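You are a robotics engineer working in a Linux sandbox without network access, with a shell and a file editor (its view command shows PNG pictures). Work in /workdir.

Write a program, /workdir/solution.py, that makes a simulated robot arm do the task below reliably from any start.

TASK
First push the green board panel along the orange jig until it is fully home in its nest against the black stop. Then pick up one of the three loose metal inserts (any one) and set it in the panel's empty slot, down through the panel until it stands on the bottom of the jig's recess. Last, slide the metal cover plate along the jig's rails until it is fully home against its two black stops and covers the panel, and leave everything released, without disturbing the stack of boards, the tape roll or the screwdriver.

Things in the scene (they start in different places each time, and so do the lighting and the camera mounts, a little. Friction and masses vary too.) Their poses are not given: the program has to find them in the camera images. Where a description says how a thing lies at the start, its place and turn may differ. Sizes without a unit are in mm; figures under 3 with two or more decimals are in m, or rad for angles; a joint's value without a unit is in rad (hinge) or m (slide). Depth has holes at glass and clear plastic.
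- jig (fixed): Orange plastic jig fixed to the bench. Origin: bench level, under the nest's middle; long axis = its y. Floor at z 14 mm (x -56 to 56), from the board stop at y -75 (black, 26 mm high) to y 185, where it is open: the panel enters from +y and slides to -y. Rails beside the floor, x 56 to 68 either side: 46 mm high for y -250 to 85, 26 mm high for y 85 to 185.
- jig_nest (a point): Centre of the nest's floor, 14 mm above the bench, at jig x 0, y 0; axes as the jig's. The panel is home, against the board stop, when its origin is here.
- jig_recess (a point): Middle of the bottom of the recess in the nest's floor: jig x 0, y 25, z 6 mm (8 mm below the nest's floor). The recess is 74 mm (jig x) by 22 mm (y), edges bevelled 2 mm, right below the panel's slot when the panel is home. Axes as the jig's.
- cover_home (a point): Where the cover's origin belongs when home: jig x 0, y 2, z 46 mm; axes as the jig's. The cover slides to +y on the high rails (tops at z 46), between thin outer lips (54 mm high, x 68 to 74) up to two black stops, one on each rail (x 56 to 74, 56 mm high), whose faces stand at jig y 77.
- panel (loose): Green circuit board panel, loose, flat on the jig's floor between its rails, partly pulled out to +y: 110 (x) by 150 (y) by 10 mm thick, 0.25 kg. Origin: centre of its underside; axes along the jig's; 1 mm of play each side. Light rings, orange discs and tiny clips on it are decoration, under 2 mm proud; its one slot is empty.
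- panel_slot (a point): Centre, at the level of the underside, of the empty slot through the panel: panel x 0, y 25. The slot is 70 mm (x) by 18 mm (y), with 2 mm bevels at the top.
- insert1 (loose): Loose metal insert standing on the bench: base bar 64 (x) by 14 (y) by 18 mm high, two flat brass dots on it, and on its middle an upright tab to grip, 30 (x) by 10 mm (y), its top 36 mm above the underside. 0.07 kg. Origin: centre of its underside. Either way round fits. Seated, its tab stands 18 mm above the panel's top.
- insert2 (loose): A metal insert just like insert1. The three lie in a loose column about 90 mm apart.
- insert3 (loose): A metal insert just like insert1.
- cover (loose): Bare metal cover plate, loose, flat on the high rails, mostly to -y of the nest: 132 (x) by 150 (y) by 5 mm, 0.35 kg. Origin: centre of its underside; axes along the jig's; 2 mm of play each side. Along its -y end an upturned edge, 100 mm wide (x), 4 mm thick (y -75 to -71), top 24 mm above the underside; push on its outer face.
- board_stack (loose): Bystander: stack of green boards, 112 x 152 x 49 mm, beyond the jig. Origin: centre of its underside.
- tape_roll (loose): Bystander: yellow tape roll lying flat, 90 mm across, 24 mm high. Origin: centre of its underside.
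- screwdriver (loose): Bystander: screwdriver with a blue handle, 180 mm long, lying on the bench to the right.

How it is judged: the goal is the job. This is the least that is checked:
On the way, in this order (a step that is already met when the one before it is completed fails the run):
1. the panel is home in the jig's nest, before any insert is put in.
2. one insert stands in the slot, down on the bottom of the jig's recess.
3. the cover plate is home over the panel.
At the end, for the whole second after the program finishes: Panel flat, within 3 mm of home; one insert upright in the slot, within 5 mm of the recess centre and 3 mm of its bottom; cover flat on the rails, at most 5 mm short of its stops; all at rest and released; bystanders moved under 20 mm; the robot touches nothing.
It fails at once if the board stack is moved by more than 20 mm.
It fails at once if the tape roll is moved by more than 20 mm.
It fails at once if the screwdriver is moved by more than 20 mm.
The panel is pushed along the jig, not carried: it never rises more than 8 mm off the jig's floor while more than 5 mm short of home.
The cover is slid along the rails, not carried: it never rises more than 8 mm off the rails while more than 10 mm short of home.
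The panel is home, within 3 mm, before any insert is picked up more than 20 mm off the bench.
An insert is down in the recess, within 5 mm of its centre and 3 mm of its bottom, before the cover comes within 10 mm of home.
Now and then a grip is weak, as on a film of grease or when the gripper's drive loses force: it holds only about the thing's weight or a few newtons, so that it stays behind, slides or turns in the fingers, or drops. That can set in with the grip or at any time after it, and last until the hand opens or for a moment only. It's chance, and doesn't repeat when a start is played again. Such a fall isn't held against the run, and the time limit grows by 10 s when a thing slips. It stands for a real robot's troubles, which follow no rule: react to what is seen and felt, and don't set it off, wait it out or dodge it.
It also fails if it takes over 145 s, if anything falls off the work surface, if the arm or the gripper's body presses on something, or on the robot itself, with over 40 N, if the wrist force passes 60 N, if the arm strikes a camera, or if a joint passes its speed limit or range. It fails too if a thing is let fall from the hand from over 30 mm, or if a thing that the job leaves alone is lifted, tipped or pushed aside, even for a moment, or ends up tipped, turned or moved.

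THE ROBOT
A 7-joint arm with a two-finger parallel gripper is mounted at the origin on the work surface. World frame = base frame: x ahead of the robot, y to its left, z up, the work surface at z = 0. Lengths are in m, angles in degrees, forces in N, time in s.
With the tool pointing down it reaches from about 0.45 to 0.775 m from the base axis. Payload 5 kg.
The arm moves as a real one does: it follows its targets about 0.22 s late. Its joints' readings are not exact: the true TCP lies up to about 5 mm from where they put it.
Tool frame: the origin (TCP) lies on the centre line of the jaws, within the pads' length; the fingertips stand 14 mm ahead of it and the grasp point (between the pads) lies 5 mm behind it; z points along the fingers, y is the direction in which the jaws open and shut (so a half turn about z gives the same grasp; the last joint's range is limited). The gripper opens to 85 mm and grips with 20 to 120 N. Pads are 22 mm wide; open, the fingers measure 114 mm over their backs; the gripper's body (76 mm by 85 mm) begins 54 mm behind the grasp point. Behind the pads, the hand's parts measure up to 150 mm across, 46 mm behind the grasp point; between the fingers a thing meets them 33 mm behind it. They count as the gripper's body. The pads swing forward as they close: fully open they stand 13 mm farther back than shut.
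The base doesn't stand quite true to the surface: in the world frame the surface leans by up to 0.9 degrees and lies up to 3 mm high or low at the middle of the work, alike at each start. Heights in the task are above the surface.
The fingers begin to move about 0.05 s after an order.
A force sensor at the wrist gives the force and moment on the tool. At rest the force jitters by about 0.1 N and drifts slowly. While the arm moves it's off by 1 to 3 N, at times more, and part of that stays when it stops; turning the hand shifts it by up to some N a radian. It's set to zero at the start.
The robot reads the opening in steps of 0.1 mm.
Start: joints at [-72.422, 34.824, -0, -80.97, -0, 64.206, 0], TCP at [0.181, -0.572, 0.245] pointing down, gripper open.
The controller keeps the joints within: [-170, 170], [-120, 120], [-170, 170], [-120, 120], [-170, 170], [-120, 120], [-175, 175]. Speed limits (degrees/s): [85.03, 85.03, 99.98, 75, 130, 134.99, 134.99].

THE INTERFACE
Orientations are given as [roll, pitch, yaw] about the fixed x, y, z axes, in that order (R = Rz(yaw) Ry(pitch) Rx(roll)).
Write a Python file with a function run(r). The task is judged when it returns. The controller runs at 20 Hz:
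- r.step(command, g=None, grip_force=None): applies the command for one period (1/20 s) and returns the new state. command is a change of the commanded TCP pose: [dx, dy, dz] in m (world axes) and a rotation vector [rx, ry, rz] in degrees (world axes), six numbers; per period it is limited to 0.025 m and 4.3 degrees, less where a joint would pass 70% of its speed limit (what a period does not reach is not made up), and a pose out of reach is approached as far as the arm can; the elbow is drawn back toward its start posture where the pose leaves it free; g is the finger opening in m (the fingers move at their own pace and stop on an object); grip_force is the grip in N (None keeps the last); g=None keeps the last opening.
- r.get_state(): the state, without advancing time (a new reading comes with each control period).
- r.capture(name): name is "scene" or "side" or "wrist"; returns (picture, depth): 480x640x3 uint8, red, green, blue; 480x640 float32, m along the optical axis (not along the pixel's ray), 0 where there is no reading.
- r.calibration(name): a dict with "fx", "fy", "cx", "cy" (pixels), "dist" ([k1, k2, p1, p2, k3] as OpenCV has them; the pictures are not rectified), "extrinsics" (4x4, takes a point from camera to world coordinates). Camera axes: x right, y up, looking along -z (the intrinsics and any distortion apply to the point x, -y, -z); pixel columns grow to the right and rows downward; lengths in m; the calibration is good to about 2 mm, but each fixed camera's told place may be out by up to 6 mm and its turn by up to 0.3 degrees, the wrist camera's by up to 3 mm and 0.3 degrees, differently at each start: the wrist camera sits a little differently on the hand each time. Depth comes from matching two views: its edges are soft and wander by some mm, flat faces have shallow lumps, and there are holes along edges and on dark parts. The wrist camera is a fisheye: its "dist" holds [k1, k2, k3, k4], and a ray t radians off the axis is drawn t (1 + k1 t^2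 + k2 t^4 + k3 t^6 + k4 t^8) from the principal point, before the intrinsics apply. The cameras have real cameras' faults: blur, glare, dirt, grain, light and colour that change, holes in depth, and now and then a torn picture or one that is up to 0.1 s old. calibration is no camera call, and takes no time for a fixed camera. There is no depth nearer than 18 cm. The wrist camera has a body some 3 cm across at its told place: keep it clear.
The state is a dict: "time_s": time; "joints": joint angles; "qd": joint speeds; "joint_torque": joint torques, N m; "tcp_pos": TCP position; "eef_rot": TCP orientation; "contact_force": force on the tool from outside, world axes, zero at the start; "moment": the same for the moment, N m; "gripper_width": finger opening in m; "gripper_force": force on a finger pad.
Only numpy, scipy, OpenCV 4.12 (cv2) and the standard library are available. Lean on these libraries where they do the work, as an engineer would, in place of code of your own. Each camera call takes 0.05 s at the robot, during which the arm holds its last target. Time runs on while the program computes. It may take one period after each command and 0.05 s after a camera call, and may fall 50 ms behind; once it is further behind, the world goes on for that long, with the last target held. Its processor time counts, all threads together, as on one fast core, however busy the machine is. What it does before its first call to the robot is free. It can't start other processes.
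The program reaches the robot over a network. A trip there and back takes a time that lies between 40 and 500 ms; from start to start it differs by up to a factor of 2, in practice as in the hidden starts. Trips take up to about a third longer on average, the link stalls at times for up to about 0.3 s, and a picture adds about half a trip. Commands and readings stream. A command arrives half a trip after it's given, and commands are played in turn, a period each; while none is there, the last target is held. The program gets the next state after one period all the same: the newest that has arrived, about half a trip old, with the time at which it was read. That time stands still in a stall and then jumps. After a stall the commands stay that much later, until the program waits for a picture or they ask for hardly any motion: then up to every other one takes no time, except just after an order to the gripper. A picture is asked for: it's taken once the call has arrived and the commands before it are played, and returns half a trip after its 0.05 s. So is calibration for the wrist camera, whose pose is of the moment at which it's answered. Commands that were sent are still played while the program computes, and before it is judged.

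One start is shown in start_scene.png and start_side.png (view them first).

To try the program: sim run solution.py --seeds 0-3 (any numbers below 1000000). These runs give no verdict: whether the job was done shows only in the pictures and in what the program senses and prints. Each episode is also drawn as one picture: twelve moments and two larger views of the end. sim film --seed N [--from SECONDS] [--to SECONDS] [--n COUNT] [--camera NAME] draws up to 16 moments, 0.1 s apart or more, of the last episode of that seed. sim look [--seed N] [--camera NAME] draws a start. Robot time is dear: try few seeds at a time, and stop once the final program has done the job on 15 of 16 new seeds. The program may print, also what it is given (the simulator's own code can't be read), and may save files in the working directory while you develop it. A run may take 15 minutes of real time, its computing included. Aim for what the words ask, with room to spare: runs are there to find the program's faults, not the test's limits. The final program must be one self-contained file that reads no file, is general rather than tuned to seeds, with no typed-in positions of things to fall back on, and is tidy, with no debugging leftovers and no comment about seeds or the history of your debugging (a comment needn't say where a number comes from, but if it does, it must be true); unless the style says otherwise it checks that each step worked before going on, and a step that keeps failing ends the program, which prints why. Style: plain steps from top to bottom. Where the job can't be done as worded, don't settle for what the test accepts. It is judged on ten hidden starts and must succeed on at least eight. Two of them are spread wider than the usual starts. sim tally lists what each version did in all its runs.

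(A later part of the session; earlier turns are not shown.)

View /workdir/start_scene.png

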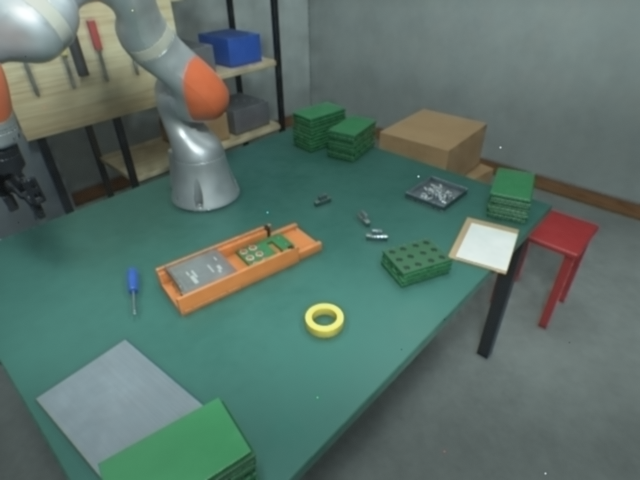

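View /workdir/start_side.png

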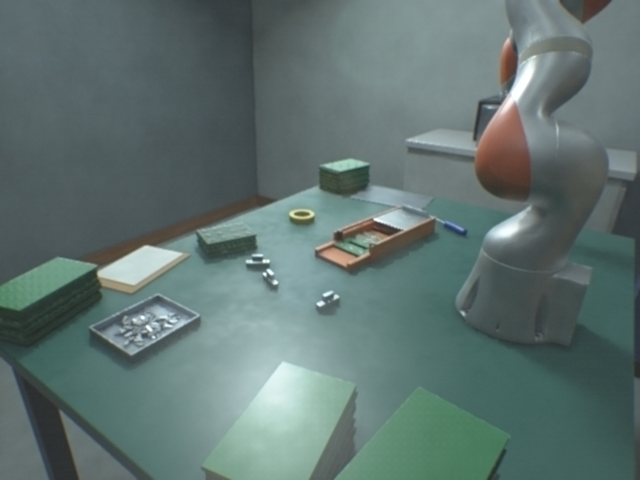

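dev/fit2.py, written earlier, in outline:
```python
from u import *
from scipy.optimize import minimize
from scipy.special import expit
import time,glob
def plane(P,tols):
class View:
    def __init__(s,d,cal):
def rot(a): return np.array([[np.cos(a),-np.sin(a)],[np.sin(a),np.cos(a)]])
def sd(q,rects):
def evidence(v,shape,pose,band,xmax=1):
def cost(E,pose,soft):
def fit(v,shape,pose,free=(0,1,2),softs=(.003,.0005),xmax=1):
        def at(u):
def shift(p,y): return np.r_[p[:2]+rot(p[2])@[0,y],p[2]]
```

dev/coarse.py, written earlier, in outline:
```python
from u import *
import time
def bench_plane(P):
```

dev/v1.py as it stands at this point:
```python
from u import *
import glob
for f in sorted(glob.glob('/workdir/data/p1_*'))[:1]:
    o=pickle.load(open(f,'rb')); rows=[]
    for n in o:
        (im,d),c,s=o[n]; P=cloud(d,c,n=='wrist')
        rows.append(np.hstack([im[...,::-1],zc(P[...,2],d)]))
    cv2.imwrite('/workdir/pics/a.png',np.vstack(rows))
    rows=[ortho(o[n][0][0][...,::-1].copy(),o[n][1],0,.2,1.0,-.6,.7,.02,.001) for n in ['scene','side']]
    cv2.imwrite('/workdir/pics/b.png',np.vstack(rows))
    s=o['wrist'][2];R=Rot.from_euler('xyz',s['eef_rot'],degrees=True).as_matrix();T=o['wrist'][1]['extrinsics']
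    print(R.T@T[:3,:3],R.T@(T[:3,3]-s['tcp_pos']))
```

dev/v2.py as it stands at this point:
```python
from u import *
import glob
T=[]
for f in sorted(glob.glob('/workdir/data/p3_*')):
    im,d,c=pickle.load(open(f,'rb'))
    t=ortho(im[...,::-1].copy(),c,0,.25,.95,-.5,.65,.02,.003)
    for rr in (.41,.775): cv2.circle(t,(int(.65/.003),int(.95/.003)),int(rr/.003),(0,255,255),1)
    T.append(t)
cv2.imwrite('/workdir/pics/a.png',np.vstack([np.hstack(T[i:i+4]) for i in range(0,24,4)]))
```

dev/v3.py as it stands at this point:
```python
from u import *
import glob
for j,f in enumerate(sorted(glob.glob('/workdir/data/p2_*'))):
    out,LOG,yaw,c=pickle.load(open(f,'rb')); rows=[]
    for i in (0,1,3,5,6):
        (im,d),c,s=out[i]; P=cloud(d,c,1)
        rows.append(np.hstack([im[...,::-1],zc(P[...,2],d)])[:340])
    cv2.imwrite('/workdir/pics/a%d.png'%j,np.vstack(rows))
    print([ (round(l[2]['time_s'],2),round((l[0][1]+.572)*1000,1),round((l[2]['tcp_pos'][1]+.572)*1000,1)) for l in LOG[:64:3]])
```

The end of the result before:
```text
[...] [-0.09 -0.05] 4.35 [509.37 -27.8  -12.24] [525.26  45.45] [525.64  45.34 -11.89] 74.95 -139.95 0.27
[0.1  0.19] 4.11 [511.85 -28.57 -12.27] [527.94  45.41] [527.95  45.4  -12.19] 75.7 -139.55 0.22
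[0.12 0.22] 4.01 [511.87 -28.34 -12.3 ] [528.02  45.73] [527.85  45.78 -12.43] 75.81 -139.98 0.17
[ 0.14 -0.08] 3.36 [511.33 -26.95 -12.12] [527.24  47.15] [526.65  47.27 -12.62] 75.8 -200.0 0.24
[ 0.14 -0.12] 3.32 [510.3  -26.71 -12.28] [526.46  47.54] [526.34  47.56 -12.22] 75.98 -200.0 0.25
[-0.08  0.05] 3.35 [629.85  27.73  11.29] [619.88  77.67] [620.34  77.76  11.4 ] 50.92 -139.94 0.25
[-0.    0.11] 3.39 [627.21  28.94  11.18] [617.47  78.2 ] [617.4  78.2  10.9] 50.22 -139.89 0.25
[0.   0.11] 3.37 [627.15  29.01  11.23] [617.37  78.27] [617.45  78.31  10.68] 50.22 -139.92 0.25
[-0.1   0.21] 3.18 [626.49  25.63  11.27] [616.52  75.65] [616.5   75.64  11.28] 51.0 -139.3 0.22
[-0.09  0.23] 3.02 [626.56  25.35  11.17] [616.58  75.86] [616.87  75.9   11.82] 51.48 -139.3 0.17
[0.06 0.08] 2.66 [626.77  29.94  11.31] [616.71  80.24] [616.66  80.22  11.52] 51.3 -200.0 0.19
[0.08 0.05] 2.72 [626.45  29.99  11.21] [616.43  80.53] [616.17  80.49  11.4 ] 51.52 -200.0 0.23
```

```bash
cd /workdir/dev; cat > ins.py <<'E'
from fit2 import *
from coarse import bench_plane
def layers(P,cell,edges,lo,n):
    G=np.zeros(tuple(n)+(len(edges)+1,),np.float32)
    ij=np.floor((P[:,:2]-lo)/cell).astype(int);ok=((ij>=0)&(ij<n)).all(1)&(P[:,2]>-.01)
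    G[ij[ok,0],ij[ok,1],np.digitize(P[ok,2],edges)]=1
    return G
def tmpl(x,y):
    x,y=abs(x),abs(y);bar=(x<.032)&(y<.007);tab=(x<.015)&(y<.006);ring=((x>.04)|(y>.016))&(x<.052)&(y<.026)
    return np.dstack([-1.*bar,bar-.5*ring,2*tab-1.*ring-(bar&(x>.021)),-2.*(bar|ring)])/ (bar.sum()+2*tab.sum())
def find(P,cell=.004):
    lo=P[:,:2].min(0)-.06;n=((P[:,:2].max(0)+.06-lo)/cell).astype(int)
    G=layers(P,cell,[.007,.023,.043],lo,n);h=int(.056/cell);g=np.arange(-h,h+1)*cell;X,Y=np.meshgrid(g,g,indexing='ij')
    yaws=np.radians(np.arange(-90,90,15))
    S=np.array([cv2.matchTemplate(G,tmpl(X*np.cos(a)+Y*np.sin(a),-X*np.sin(a)+Y*np.cos(a)).astype(np.float32),cv2.TM_CCORR) for a in yaws])
    out=[]
    for _ in range(6):
        k,i,j=np.unravel_index(S.argmax(),S.shape);out.append((S[k,i,j],*(lo+(np.array([i,j])+h+.5)*cell),yaws[k]))
        w=int(.03/cell);S[:,max(i-w,0):i+w+1,max(j-w,0):j+w+1]=-1
    return np.array(out)
if __name__=='__main__':
  np.set_printoptions(precision=2,suppress=True,linewidth=150);T=[]
  for f in sorted(glob.glob('/workdir/data/p1_*')):
    o=pickle.load(open(f,'rb'));Ps=[]
    for n in o:
        (im,d),c,s=o[n];P=cloud(d,c,0);m=(d>0)&(P[...,0]>.2)&(P[...,0]<.85)&(abs(P[...,1])<.65);P=P[m];k=bench_plane(P);P[:,2]-=P[:,:2]@k[:2]+k[2];Ps.append(P)
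    t=ortho(o['scene'][0][0][...,::-1].copy(),o['scene'][1],0,.2,.9,-.55,.7,.02,.002)
    t0=time.time();F=find(np.vstack(Ps));print(f[-10:-4],F[:,0],time.time()-t0)
    for sc,x,y,a in F:
        p=np.array([(.7-y)/.002,(.9-x)/.002]);e=np.array([-np.sin(a),-np.cos(a)])*16
        cv2.line(t,tuple((p-e).astype(int)),tuple((p+e).astype(int)),(0,0,255),1);cv2.putText(t,'%.2f'%sc,tuple((p+8).astype(int)),0,.4,(0,255,255))
    T.append(t)
  cv2.imwrite('/workdir/pics/a.png',np.vstack([np.hstack(T[i:i+3]) for i in range(0,12,3)]))
  for j,f in enumerate(sorted(glob.glob('/workdir/data/p2_*'))):
    out,LOG,yaw,c=pickle.load(open(f,'rb'))
    for i in (5,6):
        (im,d),cal,s=out[i];v=View(d,cal);F=find(v.P,.003);print(F[:,0])
        for q in F[:3]: print('   ',q*[1,1e3,1e3,57.3],fit(v,INSERT,q[1:],softs=(.002,.0005))*[1e3,1e3,57.3])
E
python3 ins.py
```

View /workdir/pics/a.png

```text
1.2220 [0.49 0.38 0.37 0.35 0.28 0.21] 1.0913939476013184
1.2226 [0.56 0.32 0.27 0.26 0.24 0.17] 1.0912981033325195
1.2279 [0.61 0.58 0.56 0.34 0.25 0.21] 1.0894532203674316
1.2295 [0.6  0.5  0.49 0.41 0.33 0.21] 1.0996673107147217
1.2306 [0.55 0.51 0.47 0.44 0.37 0.31] 1.0929834842681885
1.2310 [0.64 0.62 0.49 0.37 0.37 0.26] 1.0875256061553955
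1.2342 [0.63 0.49 0.42 0.36 0.3  0.28] 1.0771708488464355
1.2354 [0.46 0.35 0.28 0.28 0.26 0.24] 0.9451467990875244
1.2440 [0.45 0.45 0.38 0.33 0.31 0.3 ] 0.819896936416626
1.2464 [0.56 0.44 0.43 0.4  0.28 0.21] 1.247981309890747
1.2472 [0.4  0.37 0.28 0.25 0.22 0.18] 1.2724261283874512
1.2611 [0.64 0.47 0.41 0.26 0.24 0.22] 1.267545461654663
[0.66 0.6  0.4  0.16 0.07 0.05]
    [  0.66 648.52 202.81  75.01] [647.49 203.65  84.45]
    [  0.6  429.52 241.81  60.  ] [432.39 246.65  57.93]
    [  0.4  438.52 343.81  75.01] [438.62 344.26  68.76]
[0.65 0.51 0.4  0.09 0.08 0.06]
    [  0.65 431.47 244.83  60.  ] [432.49 246.46  58.7 ]
    [  0.51 437.47 343.83  75.01] [438.54 343.78  68.34]
    [  0.4  647.47 202.83  75.01] [647.05 203.39  83.87]
[0.72 0.68 0.63 0.14 0.1  0.09]
    [  0.72 587.4  275.8   45.  ] [585.83 276.13  46.44]
    [  0.68 527.4  314.8   15.  ] [528.43 316.32  16.5 ]
    [  0.63 572.4  377.8   60.  ] [571.69 376.42  67.39]
[0.68 0.64 0.31 0.12 0.05 0.05]
    [  0.68 527.88 314.52  15.  ] [528.11 316.13  16.16]
    [  0.64 587.88 272.52  45.  ] [585.41 275.76  46.63]
    [  0.31 569.88 374.52  75.01] [571.18 376.14  66.86]
```

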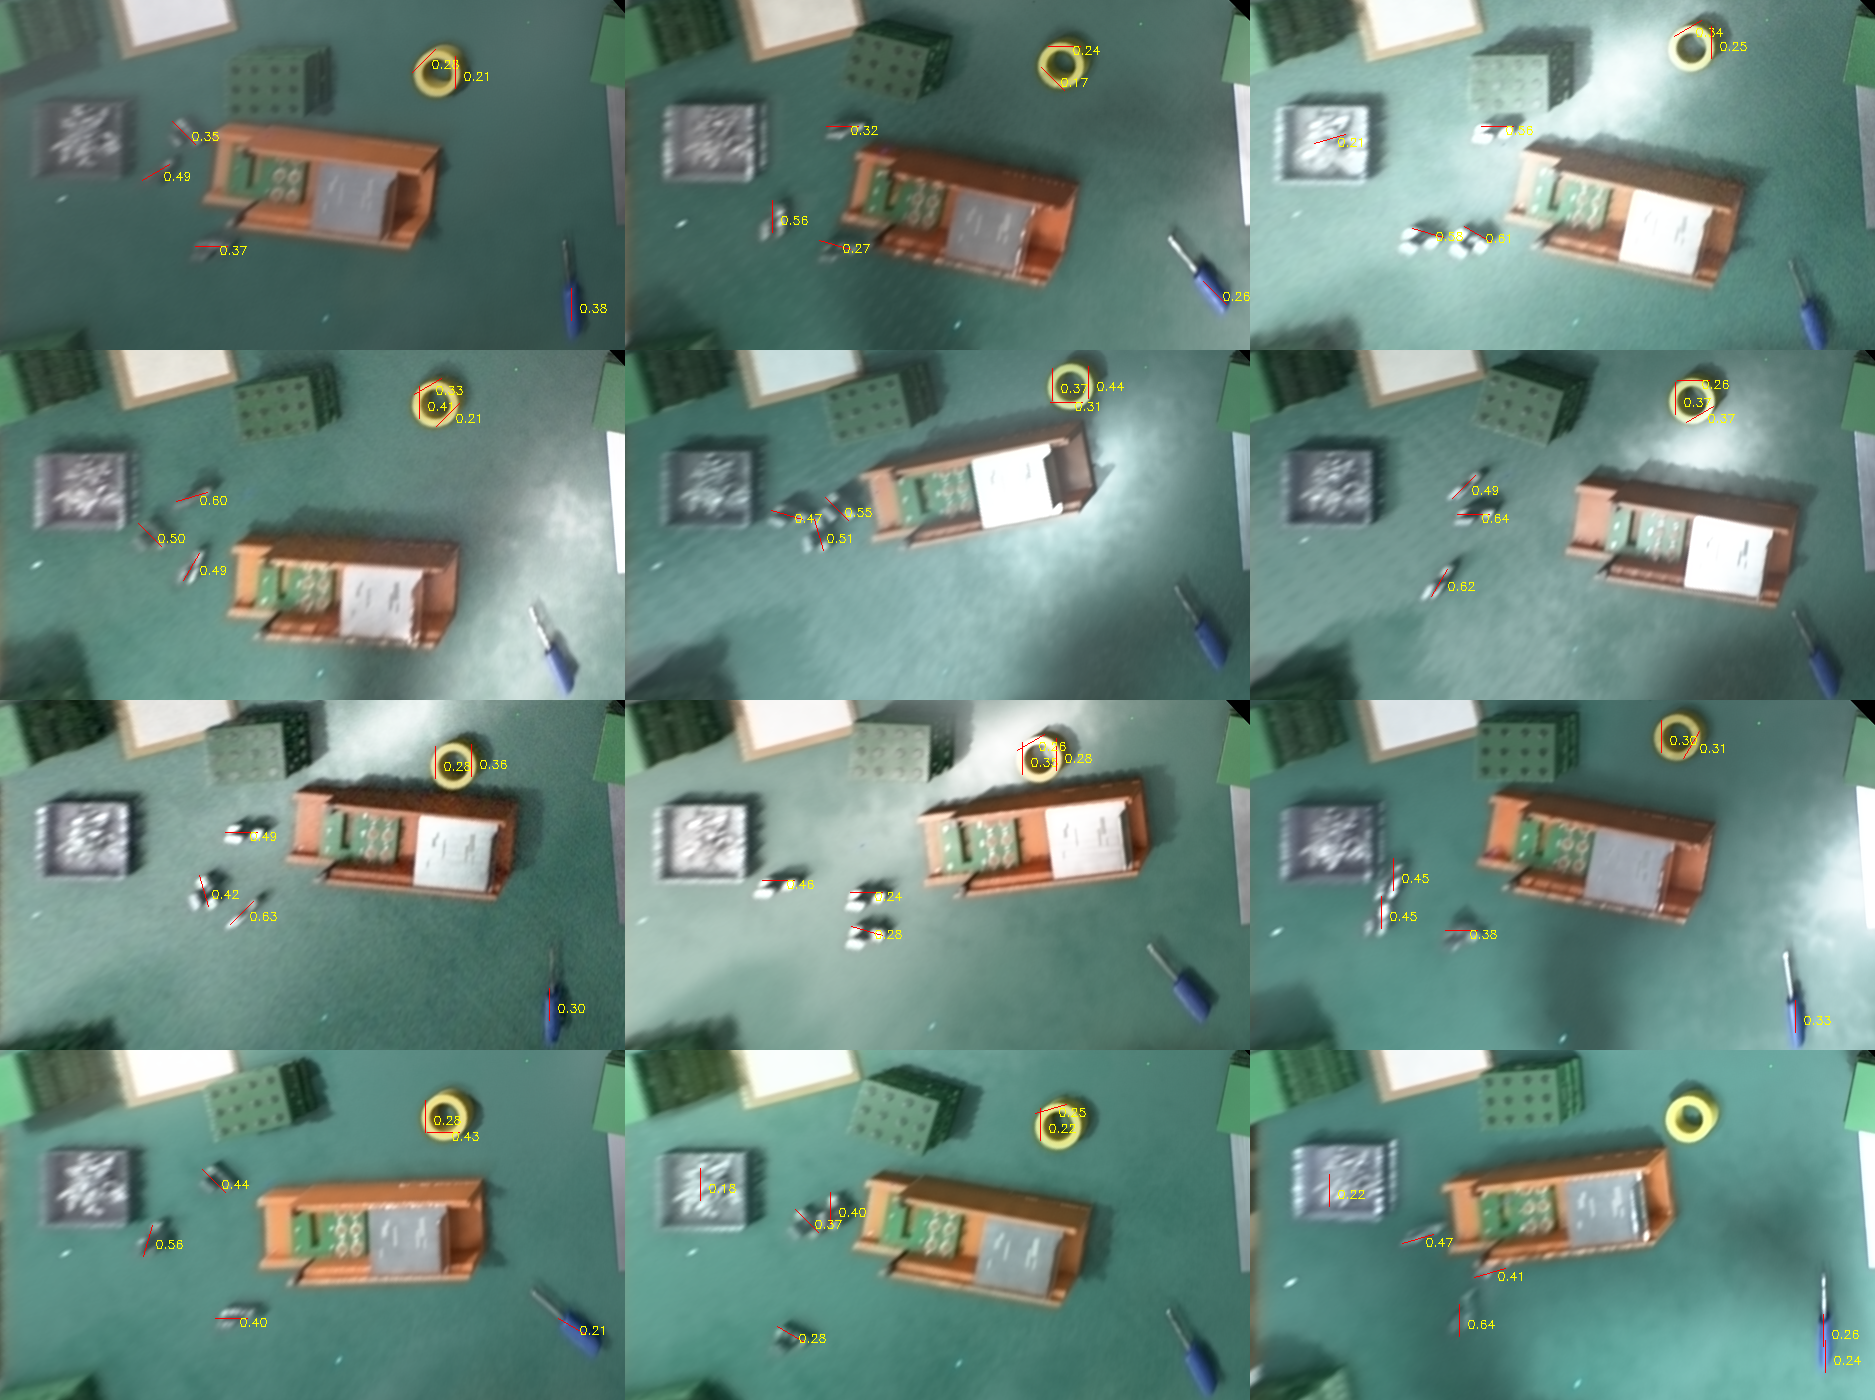

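```bash
cd /workdir/dev; cat > core.py <<'E'
"""Push the panel home, seat an insert in its slot, and slide the cover over it.

All measuring is done on depth pictures, since glare can white out the colours.
The fixed cameras give rough places; the wrist camera gives exact ones.
A pose is (x, y, yaw) on the bench, in m and rad.
"""
import cv2
import numpy as np
from scipy.optimize import minimize
from scipy.spatial.transform import Rotation
from scipy.special import expit

MM = 1e-3
PERIOD = 0.05

# Outlines, in mm in each thing's own frame. A layer is (lowest, highest, top,
# rectangles): points between the two heights belong inside the rectangles, and
# rays that go on below the top pass outside. Rectangles (x0, x1, y0, y1) are
# mirrored about x = 0.
JIG = [(11.5, 16.5, 14, [(-68, 68, -250, 185)]),
       (43.5, 48.5, 46, [(56, 74, -250, 85)]),
       (53, 58, 55, [(68, 74, -250, 85), (56, 74, 77, 89)])]
PANEL = [(21, 27, 24, [(-68, 68, -75, 15), (-68, 68, 35, 75), (36, 68, -75, 75)])]
COVER = [(48.5, 53, 51, [(-66, 66, -75, 75)])]
INSERT = [(5, 40, 18, [(-32, 32, -7, 7)]),
          (23, 40, 36, [(-15, 15, -5, 5)])]

FLOOR_Z = 14 * MM
PANEL_TOP_Z = 24 * MM
RECESS_Z = 6 * MM
SLOT_Y = 25 * MM
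HALF_LENGTH = 75 * MM        # of the panel and of the cover
COVER_HOME_Y = 2 * MM

TIP = 14 * MM                # fingertips ahead of the TCP
WRIST = 0.285                # wrist joint behind the TCP
MIN_REACH = 0.418            # wrist joint from the base axis, with the elbow near its limit
MAX_REACH = 0.76
LOOK_Z = 0.15                # TCP height that keeps the jig within the depth camera's range


class Failed(Exception):
    """A step could not be completed."""


# ---------------------------------------------------------------- geometry

def rot2(angle):
    c, s = np.cos(angle), np.sin(angle)
    return np.array([[c, -s], [s, c]])


def shifted(pose, x, y):
    """The pose moved by (x, y) along its own axes."""
    return np.r_[pose[:2] + rot2(pose[2]) @ [x, y], pose[2]]


def local(xy, pose):
    """Bench coordinates expressed in the pose's frame."""
    return (xy[..., :2] - pose[:2]) @ rot2(pose[2])


def nearest_turn(yaw, wanted, symmetry=np.pi):
    """The angle equivalent to yaw that is nearest to the wanted one."""
    return yaw + symmetry * np.round((wanted - yaw) / symmetry)


def azimuth(xy):
    return np.arctan2(xy[1], xy[0])


def outside(xy, rects):
    """Signed distance from points to a mirrored set of rectangles."""
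    x, y = np.abs(xy[:, 0]), xy[:, 1]
    return np.min([np.maximum(np.maximum(x0 - x, x - x1), np.maximum(y0 - y, y - y1))
                   for x0, x1, y0, y1 in np.array(rects) * MM], axis=0)


def tool_down(yaw, lean=0.0):
    """Tool pointing down; lean tips it about the jaw axis, wrist toward tool +x."""
    return Rotation.from_euler("xyz", [np.pi, lean, yaw])


# ---------------------------------------------------------------- the arm

class Arm:
    """Moves the TCP in a frame whose z is square to the bench."""

    def __init__(self, r):
        self.r = r
        self.state = r.get_state()
        self.grip_order = {}
        self.set_level(np.array([0.0, 0.0, 1.0]))

    def set_level(self, normal):
        """Takes the bench's normal in the robot's frame; the arm must be at rest."""
        self.level = Rotation.align_vectors([[0, 0, 1]], [normal])[0]
        self.resync()

    def resync(self):
        self.target = self.pos
        self.target_rot = self.rot
        _, self.lean, self.yaw = self.rot.as_euler("xyz")

    @property
    def pos(self):
        return self.level.apply(self.state["tcp_pos"])

    @property
    def rot(self):
        return self.level * Rotation.from_euler("xyz", self.state["eef_rot"], degrees=True)

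    @property
    def force(self):
        return self.level.apply(self.state["contact_force"])

    @property
    def width(self):
        return self.state["gripper_width"]

    @property
    def time(self):
        return self.state["time_s"]

    def step(self, pos=None):
        """One period toward pos and the present yaw and lean."""
        pos = self.target if pos is None else np.asarray(pos, float)
        rot = tool_down(self.yaw, self.lean)
        change = [pos - self.target, (rot * self.target_rot.inv()).as_rotvec(degrees=True)]
        self.state = self.r.step(self.level.inv().apply(change).ravel().tolist(), **self.grip_order)
        self.target, self.target_rot, self.grip_order = pos, rot, {}

    def jaws(self, opening, force=None):
        """Orders an opening; it goes out with the next step."""
        self.grip_order = {"g": opening, "grip_force": force}

    def wait_for_jaws(self):
        """Holds still until the fingers have moved and stopped."""
        start, first = self.time, self.width
        since, last = start, first
        while self.time < start + 3:
            self.step()
            if abs(self.width - last) > 0.25 * MM:
                since, last = self.time, self.width
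            if self.time > since + (0.3 if last != first else 1.5):
                return

    def sweep(self, xy, z, yaw=None, lean=None):
        """Commands a smooth move that curves around the base; doesn't wait for the arm."""
        start = np.r_[np.hypot(*self.target[:2]), azimuth(self.target), self.target[2],
                      self.yaw, self.lean]
        end = np.r_[np.hypot(*xy[:2]), azimuth(xy), z, self.yaw if yaw is None else yaw,
                    self.lean if lean is None else lean]
        change = end - start
        seconds = max(np.max(np.abs(change) / [0.13, 0.45, 0.15, 0.9, 0.3]),
                      abs(change[3] - change[1]) / 0.9)
        for u in np.linspace(0, 1, int(seconds / PERIOD) + 6)[1:]:
            radius, angle, height, self.yaw, self.lean = start + change * u * u * (3 - 2 * u)
            self.step([radius * np.cos(angle), radius * np.sin(angle), height])

    def settle(self):
        """Waits for the arm to stop; says whether it stopped on its target."""
        start = self.time
        while self.time < start + 3:
            self.step()
            if np.max(np.abs(self.state["qd"])) < 0.5:
                if (np.linalg.norm(self.pos - self.target) < 0.4 * MM
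                        and (self.rot * self.target_rot.inv()).magnitude() < 0.004):
                    return True
                if self.time > start + 1.5:
                    break
        return False

    def move(self, xy, z, yaw=None, lean=None):
        """Goes to a pose and stops there, making up what the speed limits cut off."""
        yaw = self.yaw if yaw is None else yaw
        lean = self.lean if lean is None else lean
        for _ in range(3):
            self.sweep(xy, z, yaw, lean)
            if self.settle():
                return
            self.resync()
        raise Failed(f"the arm can't reach {np.round(np.r_[xy[:2], z], 3)}")


# ---------------------------------------------------------------- seeing

def pixel_rays(calibration, fisheye):
    """Each pixel's ray in camera axes, scaled to unit depth."""
    c = calibration
    matrix = np.array([[c["fx"], 0, c["cx"]], [0, c["fy"], c["cy"]], [0, 0, 1]])
    pixels = np.dstack(np.meshgrid(np.arange(640.0), np.arange(480.0))).reshape(-1, 1, 2)
    undistort = cv2.fisheye.undistortPoints if fisheye else cv2.undistortPoints
    xy = undistort(pixels, matrix, np.asarray(c["dist"], float)).reshape(480, 640, 2)
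    return np.dstack([xy[..., 0], -xy[..., 1], -np.ones((480, 640))])


def bench_plane(points):
    """(a, b, c) of the plane z = a x + b y + c through the bench's points."""
    points = points[np.abs(points[:, 2]) < 0.02][::7]
    if len(points) < 500:
        raise Failed("the bench is not in the depth picture")
    design = np.c_[points[:, :2], np.ones(len(points))]
    plane = np.array([0, 0, np.median(points[:, 2])])
    for tolerance in np.array([10, 5, 3, 2]) * MM:
        keep = np.abs(design @ plane - points[:, 2]) < tolerance
        plane = np.linalg.lstsq(design[keep], points[keep, 2], rcond=None)[0]
    return plane


def fixed_camera_points(r, name):
    """What a fixed camera sees within the arm's reach, with z above the bench."""
    calibration = r.calibration(name)
    depth = r.capture(name)[1]
    pose = np.asarray(calibration["extrinsics"])
    points = (pixel_rays(calibration, False) * depth[..., None])[depth > 0]
    points = points @ pose[:3, :3].T + pose[:3, 3]
    radius = np.hypot(points[:, 0], points[:, 1])
    points = points[(points[:, 0] > 0.15) & (radius > 0.3) & (radius < 0.88)]
    plane = bench_plane(points)
    points[:, 2] -= points[:, :2] @ plane[:2] + plane[2]
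    return points


class View:
    """One wrist depth picture as points with z above the bench."""

    def __init__(self, points, eye, yaw):
        points = points[np.hypot(*(points[:, :2] - eye[:2]).T) < 0.4]
        plane = bench_plane(points)
        self.yaw = yaw
        self.normal = np.r_[-plane[:2], 1] / np.linalg.norm(np.r_[plane[:2], 1])
        self.ground = plane @ np.r_[eye[:2], 1]      # the bench's z in the arm's frame
        self.eye = eye - [0, 0, self.ground]
        upright = Rotation.align_vectors([[0, 0, 1]], [self.normal])[0]
        self.points = (points - eye) @ upright.as_matrix().T + self.eye


class WristCamera:
    def __init__(self, arm):
        self.arm = arm
        self.calibration = arm.r.calibration("wrist")
        self.rays = pixel_rays(self.calibration, True)
        pose = np.asarray(self.calibration["extrinsics"])
        self.mount_rot = arm.rot.inv().as_matrix() @ pose[:3, :3]
        self.mount_pos = arm.rot.inv().apply(pose[:3, 3] - arm.pos)

    def view(self):
        """Takes a picture; the arm must be at rest."""
        arm = self.arm
        depth = arm.r.capture("wrist")[1]
        eye = arm.pos + arm.rot.apply(self.mount_pos)
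        points = (self.rays * depth[..., None])[depth > 0]
        return View(points @ (arm.rot.as_matrix() @ self.mount_rot).T + eye, eye, arm.yaw)

    def look(self, xy, yaw, z=LOOK_Z):
        """Moves as near above xy as the arm reaches and takes a picture."""
        radius = np.hypot(*xy[:2])
        self.arm.move(xy[:2] * np.clip(radius, MIN_REACH, MAX_REACH - 0.02) / radius, z, yaw, 0.0)
        return self.view()


def match_heights(points, cell, bands, template, size, yaws, count):
    """The best (score, pose) pairs of a template on a map of occupied height bands."""
    half = int(size / cell)
    corner = points[:, :2].min(axis=0) - size
    cells = ((points[:, :2] - corner) / cell).astype(int)
    grid = np.zeros((*(cells.max(axis=0) + half + 2), len(bands) + 1), np.float32)
    grid[cells[:, 0], cells[:, 1], np.digitize(points[:, 2] / MM, bands)] = 1
    offsets = np.moveaxis(np.mgrid[-half:half + 1, -half:half + 1], 0, -1) * cell / MM
    scores = []
    for yaw in yaws:
        xy = offsets @ rot2(yaw)
        weights = template(np.abs(xy[..., 0]), xy[..., 1]).astype(np.float32)
        scores.append(cv2.matchTemplate(grid, weights / weights.clip(0).sum(), cv2.TM_CCORR))
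    scores = np.array(scores)
    found = []
    for _ in range(count):
        k, i, j = np.unravel_index(scores.argmax(), scores.shape)
        found.append((scores[k, i, j], np.r_[corner + (np.array([i, j]) + half + 0.5) * cell, yaws[k]]))
        near = half // 2
        scores[:, max(i - near, 0):i + near + 1, max(j - near, 0):j + near + 1] = -1
    return found


def rough_jig(points):
    def template(x, y):
        body = (x < 74) & (y > -250) & (y < 185)
        around = (x < 100) & (y > -275) & (y < 210) & ~body
        high = body & (((x > 56) & (y < 85)) | ((y > -190) & (y < -70)))
        low = body & ~high & (y > -20)
        return np.dstack([0.5 * around - body, low, 1.0 * high - low - 0.5 * around])

    points = points[(points[:, 2] > -0.01) & (points[:, 2] < 0.065)]
    return match_heights(points, 0.01, [7, 36], template, 0.29, np.radians(np.arange(-180, 180, 6)), 1)[0]


def rough_inserts(points, cell):
    def template(x, y):
        y = np.abs(y)
        bar, tab = (x < 32) & (y < 7), (x < 15) & (y < 6)
        around = ((x > 40) | (y > 16)) & (x < 52) & (y < 26)
        return np.dstack([-1.0 * bar, bar - 0.5 * around, 2.0 * tab - around - (bar & (x > 21)),
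                          -2.0 * (bar | around)])

    points = points[points[:, 2] > -0.01]
    return match_heights(points, cell, [7, 23, 43], template, 0.056, np.radians(np.arange(-90, 90, 15)), 6)


class Outline:
    """A thing's outline set against the depth readings near it."""

    def __init__(self, views, shape, pose, band, half_width=1.0, base=0.0, stride=1):
        self.layers = []
        for view in views:
            points, eye = view.points[::stride] - [0, 0, base], view.eye - [0, 0, base]
            z = points[:, 2] / MM
            for lowest, highest, top, rects in shape:
                hit = points[(z > lowest) & (z < highest), :2]
                below = points[z < top - 2.5] - eye
                passed = eye[:2] + below[:, :2] * (top * MM - eye[2]) / below[:, 2:]
                xy = np.vstack([hit, passed])
                side = np.r_[np.ones(len(hit)), -np.ones(len(passed))]
                own = local(xy, pose)
                keep = (outside(own, rects) < band) & (np.abs(own[:, 0]) < half_width)
                self.layers.append((xy[keep], side[keep], rects))

    def misfit(self, pose, softness):
        """A soft count of the readings on the wrong side of the outline."""
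        return sum(expit(side * outside(local(xy, pose), rects) / softness).sum()
                   for xy, side, rects in self.layers)


def fit(views, shape, pose, axes=(0, 1, 2), passes=(2 * MM, 0.5 * MM), **options):
    """Refines a pose along the given axes (x, y, yaw), with ever sharper edges."""
    for softness in passes:
        outline = Outline(views, shape, pose, 8 * softness, stride=3 if softness > MM else 1, **options)

        def trial(u):
            change = np.zeros(3)
            change[list(axes)] = u * softness
            return shifted(pose, *change[:2]) + [0, 0, change[2] / 0.05]

        simplex = np.vstack([np.zeros(len(axes)), 2 * np.eye(len(axes))])
        pose = trial(minimize(lambda u: outline.misfit(trial(u), softness), simplex[0], method="Nelder-Mead",
                              options={"initial_simplex": simplex, "xatol": 0.1, "fatol": np.inf}).x)
    return pose


def along_jig(view, shape, jig, lowest, highest):
    """Jig y of a thing that slides between the rails."""
    outline = Outline([view], shape, jig, 1.0, half_width=0.05, stride=3)
    y = min(np.arange(lowest, highest, 3 * MM), key=lambda y: outline.misfit(shifted(jig, 0, y), 2 * MM))
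    return local(fit([view], shape, shifted(jig, 0, y), (1,), (0.5 * MM,), half_width=0.05), jig)[1]


def turning_part(first, second, yaw1, yaw2):
    """The error, fixed in the hand, that explains two readings taken at two yaws."""
    return np.linalg.solve(rot2(yaw1) - rot2(yaw2), first[:2] - second[:2])
E
cat > rec.py <<'E'

import pickle as _pk
class _Rec:
    def __init__(s,r): s.r=r; s.log=[]; s.caps=[]; s.cal={}; s.last=None
    def step(s,c,g=None,grip_force=None):
        st=s.r.step(c,g=g,grip_force=grip_force); s.log.append((c,g,st)); s.last=st; return st
    def get_state(s):
        s.last=s.r.get_state(); return s.last
    def capture(s,n):
        o=s.r.capture(n); s.caps.append((n,o,s.last)); return o
    def calibration(s,n):
        c=s.r.calibration(n); s.cal[n]=c; return c
_run=run
def run(r):
    p=_Rec(r)
    try: _run(p)
    finally:
        tag='%.5f'%p.cal['scene']['extrinsics'][0,3]; print('tag',tag)
        _pk.dump((p.log,p.caps,p.cal),open('/workdir/data/r_%s.pkl'%tag,'wb'))
E
cat > probe4_body.py <<'E'
def ramp(arm,d,limit,name,v=.002,far=.02):
    d=np.array(d,float);p0=arm.target.copy();f0=arm.force;L=[]
    for i in range(int(far/v*20)):
        arm.step(p0+d*v*i*.05);L.append((v*i*.05*1e3,(arm.pos-p0)@d*1e3,-(arm.force-f0)@d))
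        if L[-1][2]>limit: break
    c=arm.pos
    for k in range(16):
        arm.step(c-d*.003);L.append((0,(arm.pos-p0)@d*1e3,-(arm.force-f0)@d))
    L=np.array(L);i=np.argmax(L[:,2]>limit*.5)
    print(name,L[max(i-8,0):][::2].round(2).tolist());arm.settle()
    return p0+d*L[i,1]*1e-3
def run(r):
    np.set_printoptions(precision=2,suppress=True,linewidth=150)
    arm=Arm(r);cam=WristCamera(arm)
    P=np.vstack([fixed_camera_points(r,n) for n in('scene','side')])
    sc,jig=rough_jig(P);ins=rough_inserts(P,.004);print(sc,jig,arm.time)
    M=[];spot=shifted(jig,0,.05)
    for yaw in (jig[2]-np.pi/2,jig[2]):
        v=cam.look(spot,yaw);jig=fit([v],JIG,jig,passes=(4*MM,2*MM,.5*MM));py=along_jig(v,PANEL,jig,-.01,.12)
        M.append((v,shifted(jig,0,py)));print(arm.time,jig*[1e3,1e3,57.3],py*1e3)
    (v1,p1),(v2,p2)=M
    e=turning_part(p1,p2,v1.yaw,v2.yaw);t=turning_part(v1.normal,v2.normal,v1.yaw,v2.yaw)
    cam.mount_pos-=[e[0],-e[1],0];n=v2.normal-np.r_[rot2(v2.yaw)@t,0];arm.set_level(n)
    print('mount',e*1e3,np.degrees(t),np.degrees(n[:2]))
    v=cam.view();jig=fit([v],JIG,jig);py=along_jig(v,PANEL,jig,-.01,.12);print(jig*[1e3,1e3,57.3],py*1e3,v.ground)
    g=v.ground;arm.jaws(0,40);ex,ey=np.r_[rot2(jig[2])[:,0],0],np.r_[rot2(jig[2])[:,1],0]
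    s=shifted(jig,0,py+.075+.02);arm.move(s,.08,jig[2]);arm.move(s,g+.014+TIP+.006)
    c=ramp(arm,[0,0,-1],5,'floor');dz=c[2]-g-.014-TIP;print('dz',dz,arm.width)
    z=c[2]+.004
    for sx in(1,-1):
        arm.move(shifted(s,sx*.04,0),z);c=ramp(arm,sx*ex,5,'rail');print('rail',local(c,jig)*1e3)
    arm.move(s,z)
    p0=arm.target.copy();p1=np.r_[shifted(jig,0,.075+.013)[:2],z];n=int(np.linalg.norm(p1-p0)/.0015)
    F=[]
    for i in range(n+1): arm.step(p0+(p1-p0)*i/n);F.append(arm.force@ey)
    print(np.array(F[::4]));arm.settle()
    c=ramp(arm,-ey,7,'stop');print('stop',local(c,jig)*1e3)
    arm.sweep(arm.target,.1);arm.jaws(.085)
    v=cam.look(shifted(jig,0,.04),jig[2]);j2=fit([v],JIG,jig);print('jig again',local(j2,jig)*1e3,along_jig(v,PANEL,j2,-.01,.12)*1e3)
    q=ins[0][1];yaw=nearest_turn(q[2],.3)
    v=cam.look(shifted(np.r_[q[:2],yaw],-.02,0),yaw,.13);q=min([p for s_,p in rough_inserts(v.points,.003)[:3]],key=lambda p:np.hypot(*(p-q)[:2]));q=fit([v],INSERT,q);q[2]=nearest_turn(q[2],yaw)
    arm.jaws(.032);arm.move(q,.08,q[2]);arm.move(q,v.ground+dz+.022+TIP);r.capture('wrist');arm.jaws(0,40);arm.wait_for_jaws()
    print(arm.state);r.capture('wrist');arm.move(q,.08);r.capture('wrist');arm.move(q,.14);r.capture('wrist');print(arm.state)
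    s=shifted(j2,0,.025);arm.move(s,.14,j2[2]);r.capture('wrist');zs=g+dz+.006+.022+TIP
    arm.move(s,zs+.022);r.capture('wrist');c=ramp(arm,[0,0,-1],5,'insert',.003,.026);print('seat',(c[2]-zs)*1e3,arm.force)
    arm.move(s,c[2]+.0005);arm.jaws(.032);arm.wait_for_jaws();arm.sweep(s,.1);arm.jaws(.085);cam.look(s,j2[2])
E
cat core.py probe4_body.py rec.py > probe4.py; cd ..; sim run dev/probe4.py --seeds 0-1
```

```text
seed 0: stopped at 93.69 s: the force at the wrist passed 60 N (93.69 s, 1.56 s of it while the program computed)
  peaks (forces smoothed over 0.04 s; joint_speed as a share of its limit): {'wrist_N': 60.61, 'joint_speed': 0.44}
  printed:
    0.72014654 [ 0.51 -0.02 -0.21] 0.0
    6.425 [509.53 -25.86 -12.16] 75.3125
    16.6417 [509.53 -27.74 -12.26] 75.12500000000001
    mount [-0.75 -1.28] [ 0.07 -0.21] [-0.07  0.17]
    [510.75 -27.47 -12.23] 75.03125000000003 0.003533663331599601
    floor [[8.5, 7.19, -0.05], [8.7, 7.4, -0.15], [8.9, 7.6, 0.09], [9.1, 7.78, 0.17], [9.3, 7.92, 5.01], [0.0, 7.98, 13.81], [0.0, 8.03, 20.99], [0.0, 8.07, 26.94], [0.0, 8.12, 34.16], [0.0, 8.17, 41.87], [0.0, 7.58, -0.39], [0.0, 6.35, -0.1], [0.0, 5.57, -0.34]]
    dz -0.0019196981366474478 0.0
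    rail [[6.4, 4.9, 0.12], [6.6, 5.08, -0.13], [6.8, 5.25, -0.14], [7.0, 5.25, -0.14], [7.2, 5.4, 4.05], [7.4, 5.44, 5.45], [0.0, 5.5, 7.71], [0.0, 5.54, 9.26], [0.0, 5.61, 12.08], [0.0, 5.65, 13.58], [0.0, 5.7, 15.65], [0.0, 5.74, 17.32], [0.0, 5.31, 3.53], [0.0, 4.44, 0.44]]
    rail [ 45.4  170.03]
    rail [[5.6, 4.23, 0.14], [5.8, 4.5, 0.17], [6.0, 4.67, -0.0], [6.2, 4.88, 1.07], [6.4, 4.92, 2.69], [6.6, 4.97, 4.68], [0.0, 5.02, 6.48], [0.0, 5.06, 8.03], [0.0, 5.11, 9.81], [0.0, 5.16, 11.59], [0.0, 5.21, 13.29], [0.0, 5.11, 9.77], [0.0, 4.26, 0.34], [0.0, 2.87, 0.17]]
    rail [-44.92 170.03]
    [-0.18 -0.17  0.03 -0.12 -0.23 -0.3  -0.05  0.06  0.33  0.02  0.21  0.46  0.38  0.35]
    stop [[7.5, 6.15, 0.38], [7.7, 6.33, 0.2], [7.9, 6.45, 1.5], [8.1, 6.58, 2.95], [8.3, 6.65, 4.42], [8.5, 6.72, 6.08], [8.7, 6.79, 8.07], [0.0, 6.85, 9.51], [0.0, 6.9, 11.02], [0.0, 6.98, 13.19], [0.0, 7.06, 15.17], [0.0, 7.12, 16.61], [0.0, 6.41, 0.65], [0.0, 5.39, -0.36], [0.0, 4.52, -0.31]]
    stop [ 0.   81.35]
    jig again [0.09 0.14] -0.4062500000000098
    {'time_s': 66.9, 'joints': array([ 17.51,  60.12,  -0.22, -67.86,   0.01,  52.  , -66.56]), 'qd': array([-0.04,  0.1 ,  0.07,  0.  , -0.09,  0.05,  0.01]), 'joint_torque': array([  0.22, -71.14,  -0.77,  20.15,  -0.53,  -0.03,  -0.01]), 'tcp_pos': array([0.65, 0.2 , 0.04]), 'eef_rot': array([179.9 ,   0.16,  83.96]), 'contact_force': array([-0.77, -2.19,  2.51]), 'moment': array([-0.08,  0.03,  0.02]), 'gripper_force': 40.92573523521423, 'gripper_width': 0.008833}
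    {'time_s': 71.2083, 'joints': array([ 17.5 ,  51.77,  -0.14, -67.33,  -0.09,  60.88, -66.51]), 'qd': array([-0.01, -0.23, -0.09,  0.03,  0.01,  0.19, -0.01]), 'joint_torque': array([  0.16, -70.48,  -0.72,  23.39,  -0.63,  -0.01,   0.02]), 'tcp_pos': array([0.65, 0.2 , 0.14]), 'eef_rot': array([179.92,   0.17,  83.96]), 'contact_force': array([-1.08, -2.16, -0.81]), 'moment': array([-0.06,  0.03,  0.02]), 'gripper_force': 40.5033141374588, 'gripper_width': 0.008833}
    tag 1.22791
seed 1: ran (89.39 s, 1.93 s of it while the program computed)
  peaks (forces smoothed over 0.04 s; joint_speed as a share of its limit): {'wrist_N': 34.44, 'joint_speed': 0.45}
  printed:
    0.7875458 [0.63 0.03 0.21] 0.0
    6.8333 [629.99  27.53  11.29] 51.375000000000014
    16.2917 [627.09  28.84  11.21] 50.437499999999986
    mount [-0.78  1.73] [ 0.09 -0.02] [-0.09  0.12]
    [628.59  26.85  11.23] 50.31249999999999 0.0023816831592811923
    floor [[7.6, 6.45, 0.54], [7.8, 6.7, 0.39], [8.0, 6.89, 0.27], [8.2, 7.09, 0.43], [8.4, 7.22, 5.3], [0.0, 7.27, 11.62], [0.0, 7.32, 17.37], [0.0, 7.35, 21.8], [0.0, 7.41, 29.55], [0.0, 7.01, 0.0], [0.0, 5.69, 0.63], [0.0, 4.76, 0.43], [0.0, 4.45, 0.22]]
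    dz -0.0012248341508146708 0.0
    rail [[5.3, 4.18, -0.32], [5.5, 4.4, -0.01], [5.7, 4.59, -0.11], [5.9, 4.78, 0.78], [6.1, 4.82, 2.75], [6.3, 4.88, 5.07], [0.0, 4.93, 7.28], [0.0, 4.98, 9.26], [0.0, 5.03, 11.4], [0.0, 5.08, 13.11], [0.0, 4.83, 2.76], [0.0, 3.41, 0.02], [0.0, 2.5, -0.15], [0.0, 2.12, -0.29]]
    rail [ 44.82 145.31]
    rail [[5.8, 4.69, -0.03], [6.0, 4.87, 0.08], [6.2, 5.09, -0.01], [6.4, 5.22, 1.47], [6.6, 5.27, 3.33], [6.8, 5.32, 5.13], [0.0, 5.36, 6.51], [0.0, 5.41, 8.47], [0.0, 5.45, 10.02], [0.0, 5.52, 12.37], [0.0, 5.15, -0.48], [0.0, 3.71, 0.68], [0.0, 2.95, 0.18], [0.0, 2.58, 0.22]]
    rail [-45.27 145.31]
    [0.87 0.86 0.73 1.37 1.59 2.03 1.89 1.78 1.42 2.14]
    stop [[8.0, 6.81, -0.05], [8.2, 7.0, 0.79], [8.4, 7.1, 1.87], [8.6, 7.19, 3.21], [8.8, 7.25, 4.51], [9.0, 7.32, 6.14], [9.2, 7.37, 7.51], [0.0, 7.44, 9.54], [0.0, 7.49, 10.82], [0.0, 7.56, 12.54], [0.0, 7.62, 13.79], [0.0, 7.08, 2.39], [0.0, 5.94, -0.13], [0.0, 5.08, -0.5], [0.0, 4.65, -0.74]]
    stop [ 0.   80.75]
    jig again [ 0.07 -0.  ] -0.5937500000000012
    {'time_s': 61.8333, 'joints': array([ 24.73,  56.71,   0.42, -75.27,  -0.67,  47.98, -20.83]), 'qd': array([ 0.17,  0.02, -0.13,  0.06,  0.2 ,  0.1 , -0.13]), 'joint_torque': array([  0.08, -68.21,  -0.59,  19.02,  -0.56,   0.  ,  -0.01]), 'tcp_pos': array([0.59, 0.27, 0.04]), 'eef_rot': array([179.85,   0.02,  46.23]), 'contact_force': array([-0.25,  1.34,  2.72]), 'moment': array([0.03, 0.  , 0.01]), 'gripper_force': 40.80066919326782, 'gripper_width': 0.008833}
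    {'time_s': 65.725, 'joints': array([ 24.93,  47.92,   0.12, -74.78,  -0.28,  57.28, -21.07]), 'qd': array([ 0.17, -0.2 , -0.14,  0.07,  0.1 ,  0.27,  0.04]), 'joint_torque': array([  0.13, -66.91,  -0.61,  22.55,  -0.6 ,  -0.03,  -0.01]), 'tcp_pos': array([0.59, 0.27, 0.14]), 'eef_rot': array([179.85,   0.03,  46.23]), 'contact_force': array([-0.08,  1.73, -0.41]), 'moment': array([ 0.02, -0.  ,  0.02]), 'gripper_force': 40.38879632949829, 'gripper_width': 0.008833}
    insert [[22.35, 20.67, -0.12], [22.65, 21.0, -0.18], [22.95, 21.22, -0.42], [23.25, 21.57, 0.08], [23.55, 21.79, 6.29], [0.0, 21.85, 13.69], [0.0, 21.9, 19.83], [0.0, 21.97, 27.9], [0.0, 22.04, 35.99], [0.0, 21.6, -0.89], [0.0, 20.21, -0.22], [0.0, 19.38, -0.58], [0.0, 19.04, -0.49]]
    seat 0.21040909836699678 [ 0.24  1.41 -0.81]
    tag 1.23056
seed 0 drawn, picture: /workdir/pics/film_42_0.png
seed 1 drawn, picture: /workdir/pics/film_42_1.png
2 run
```

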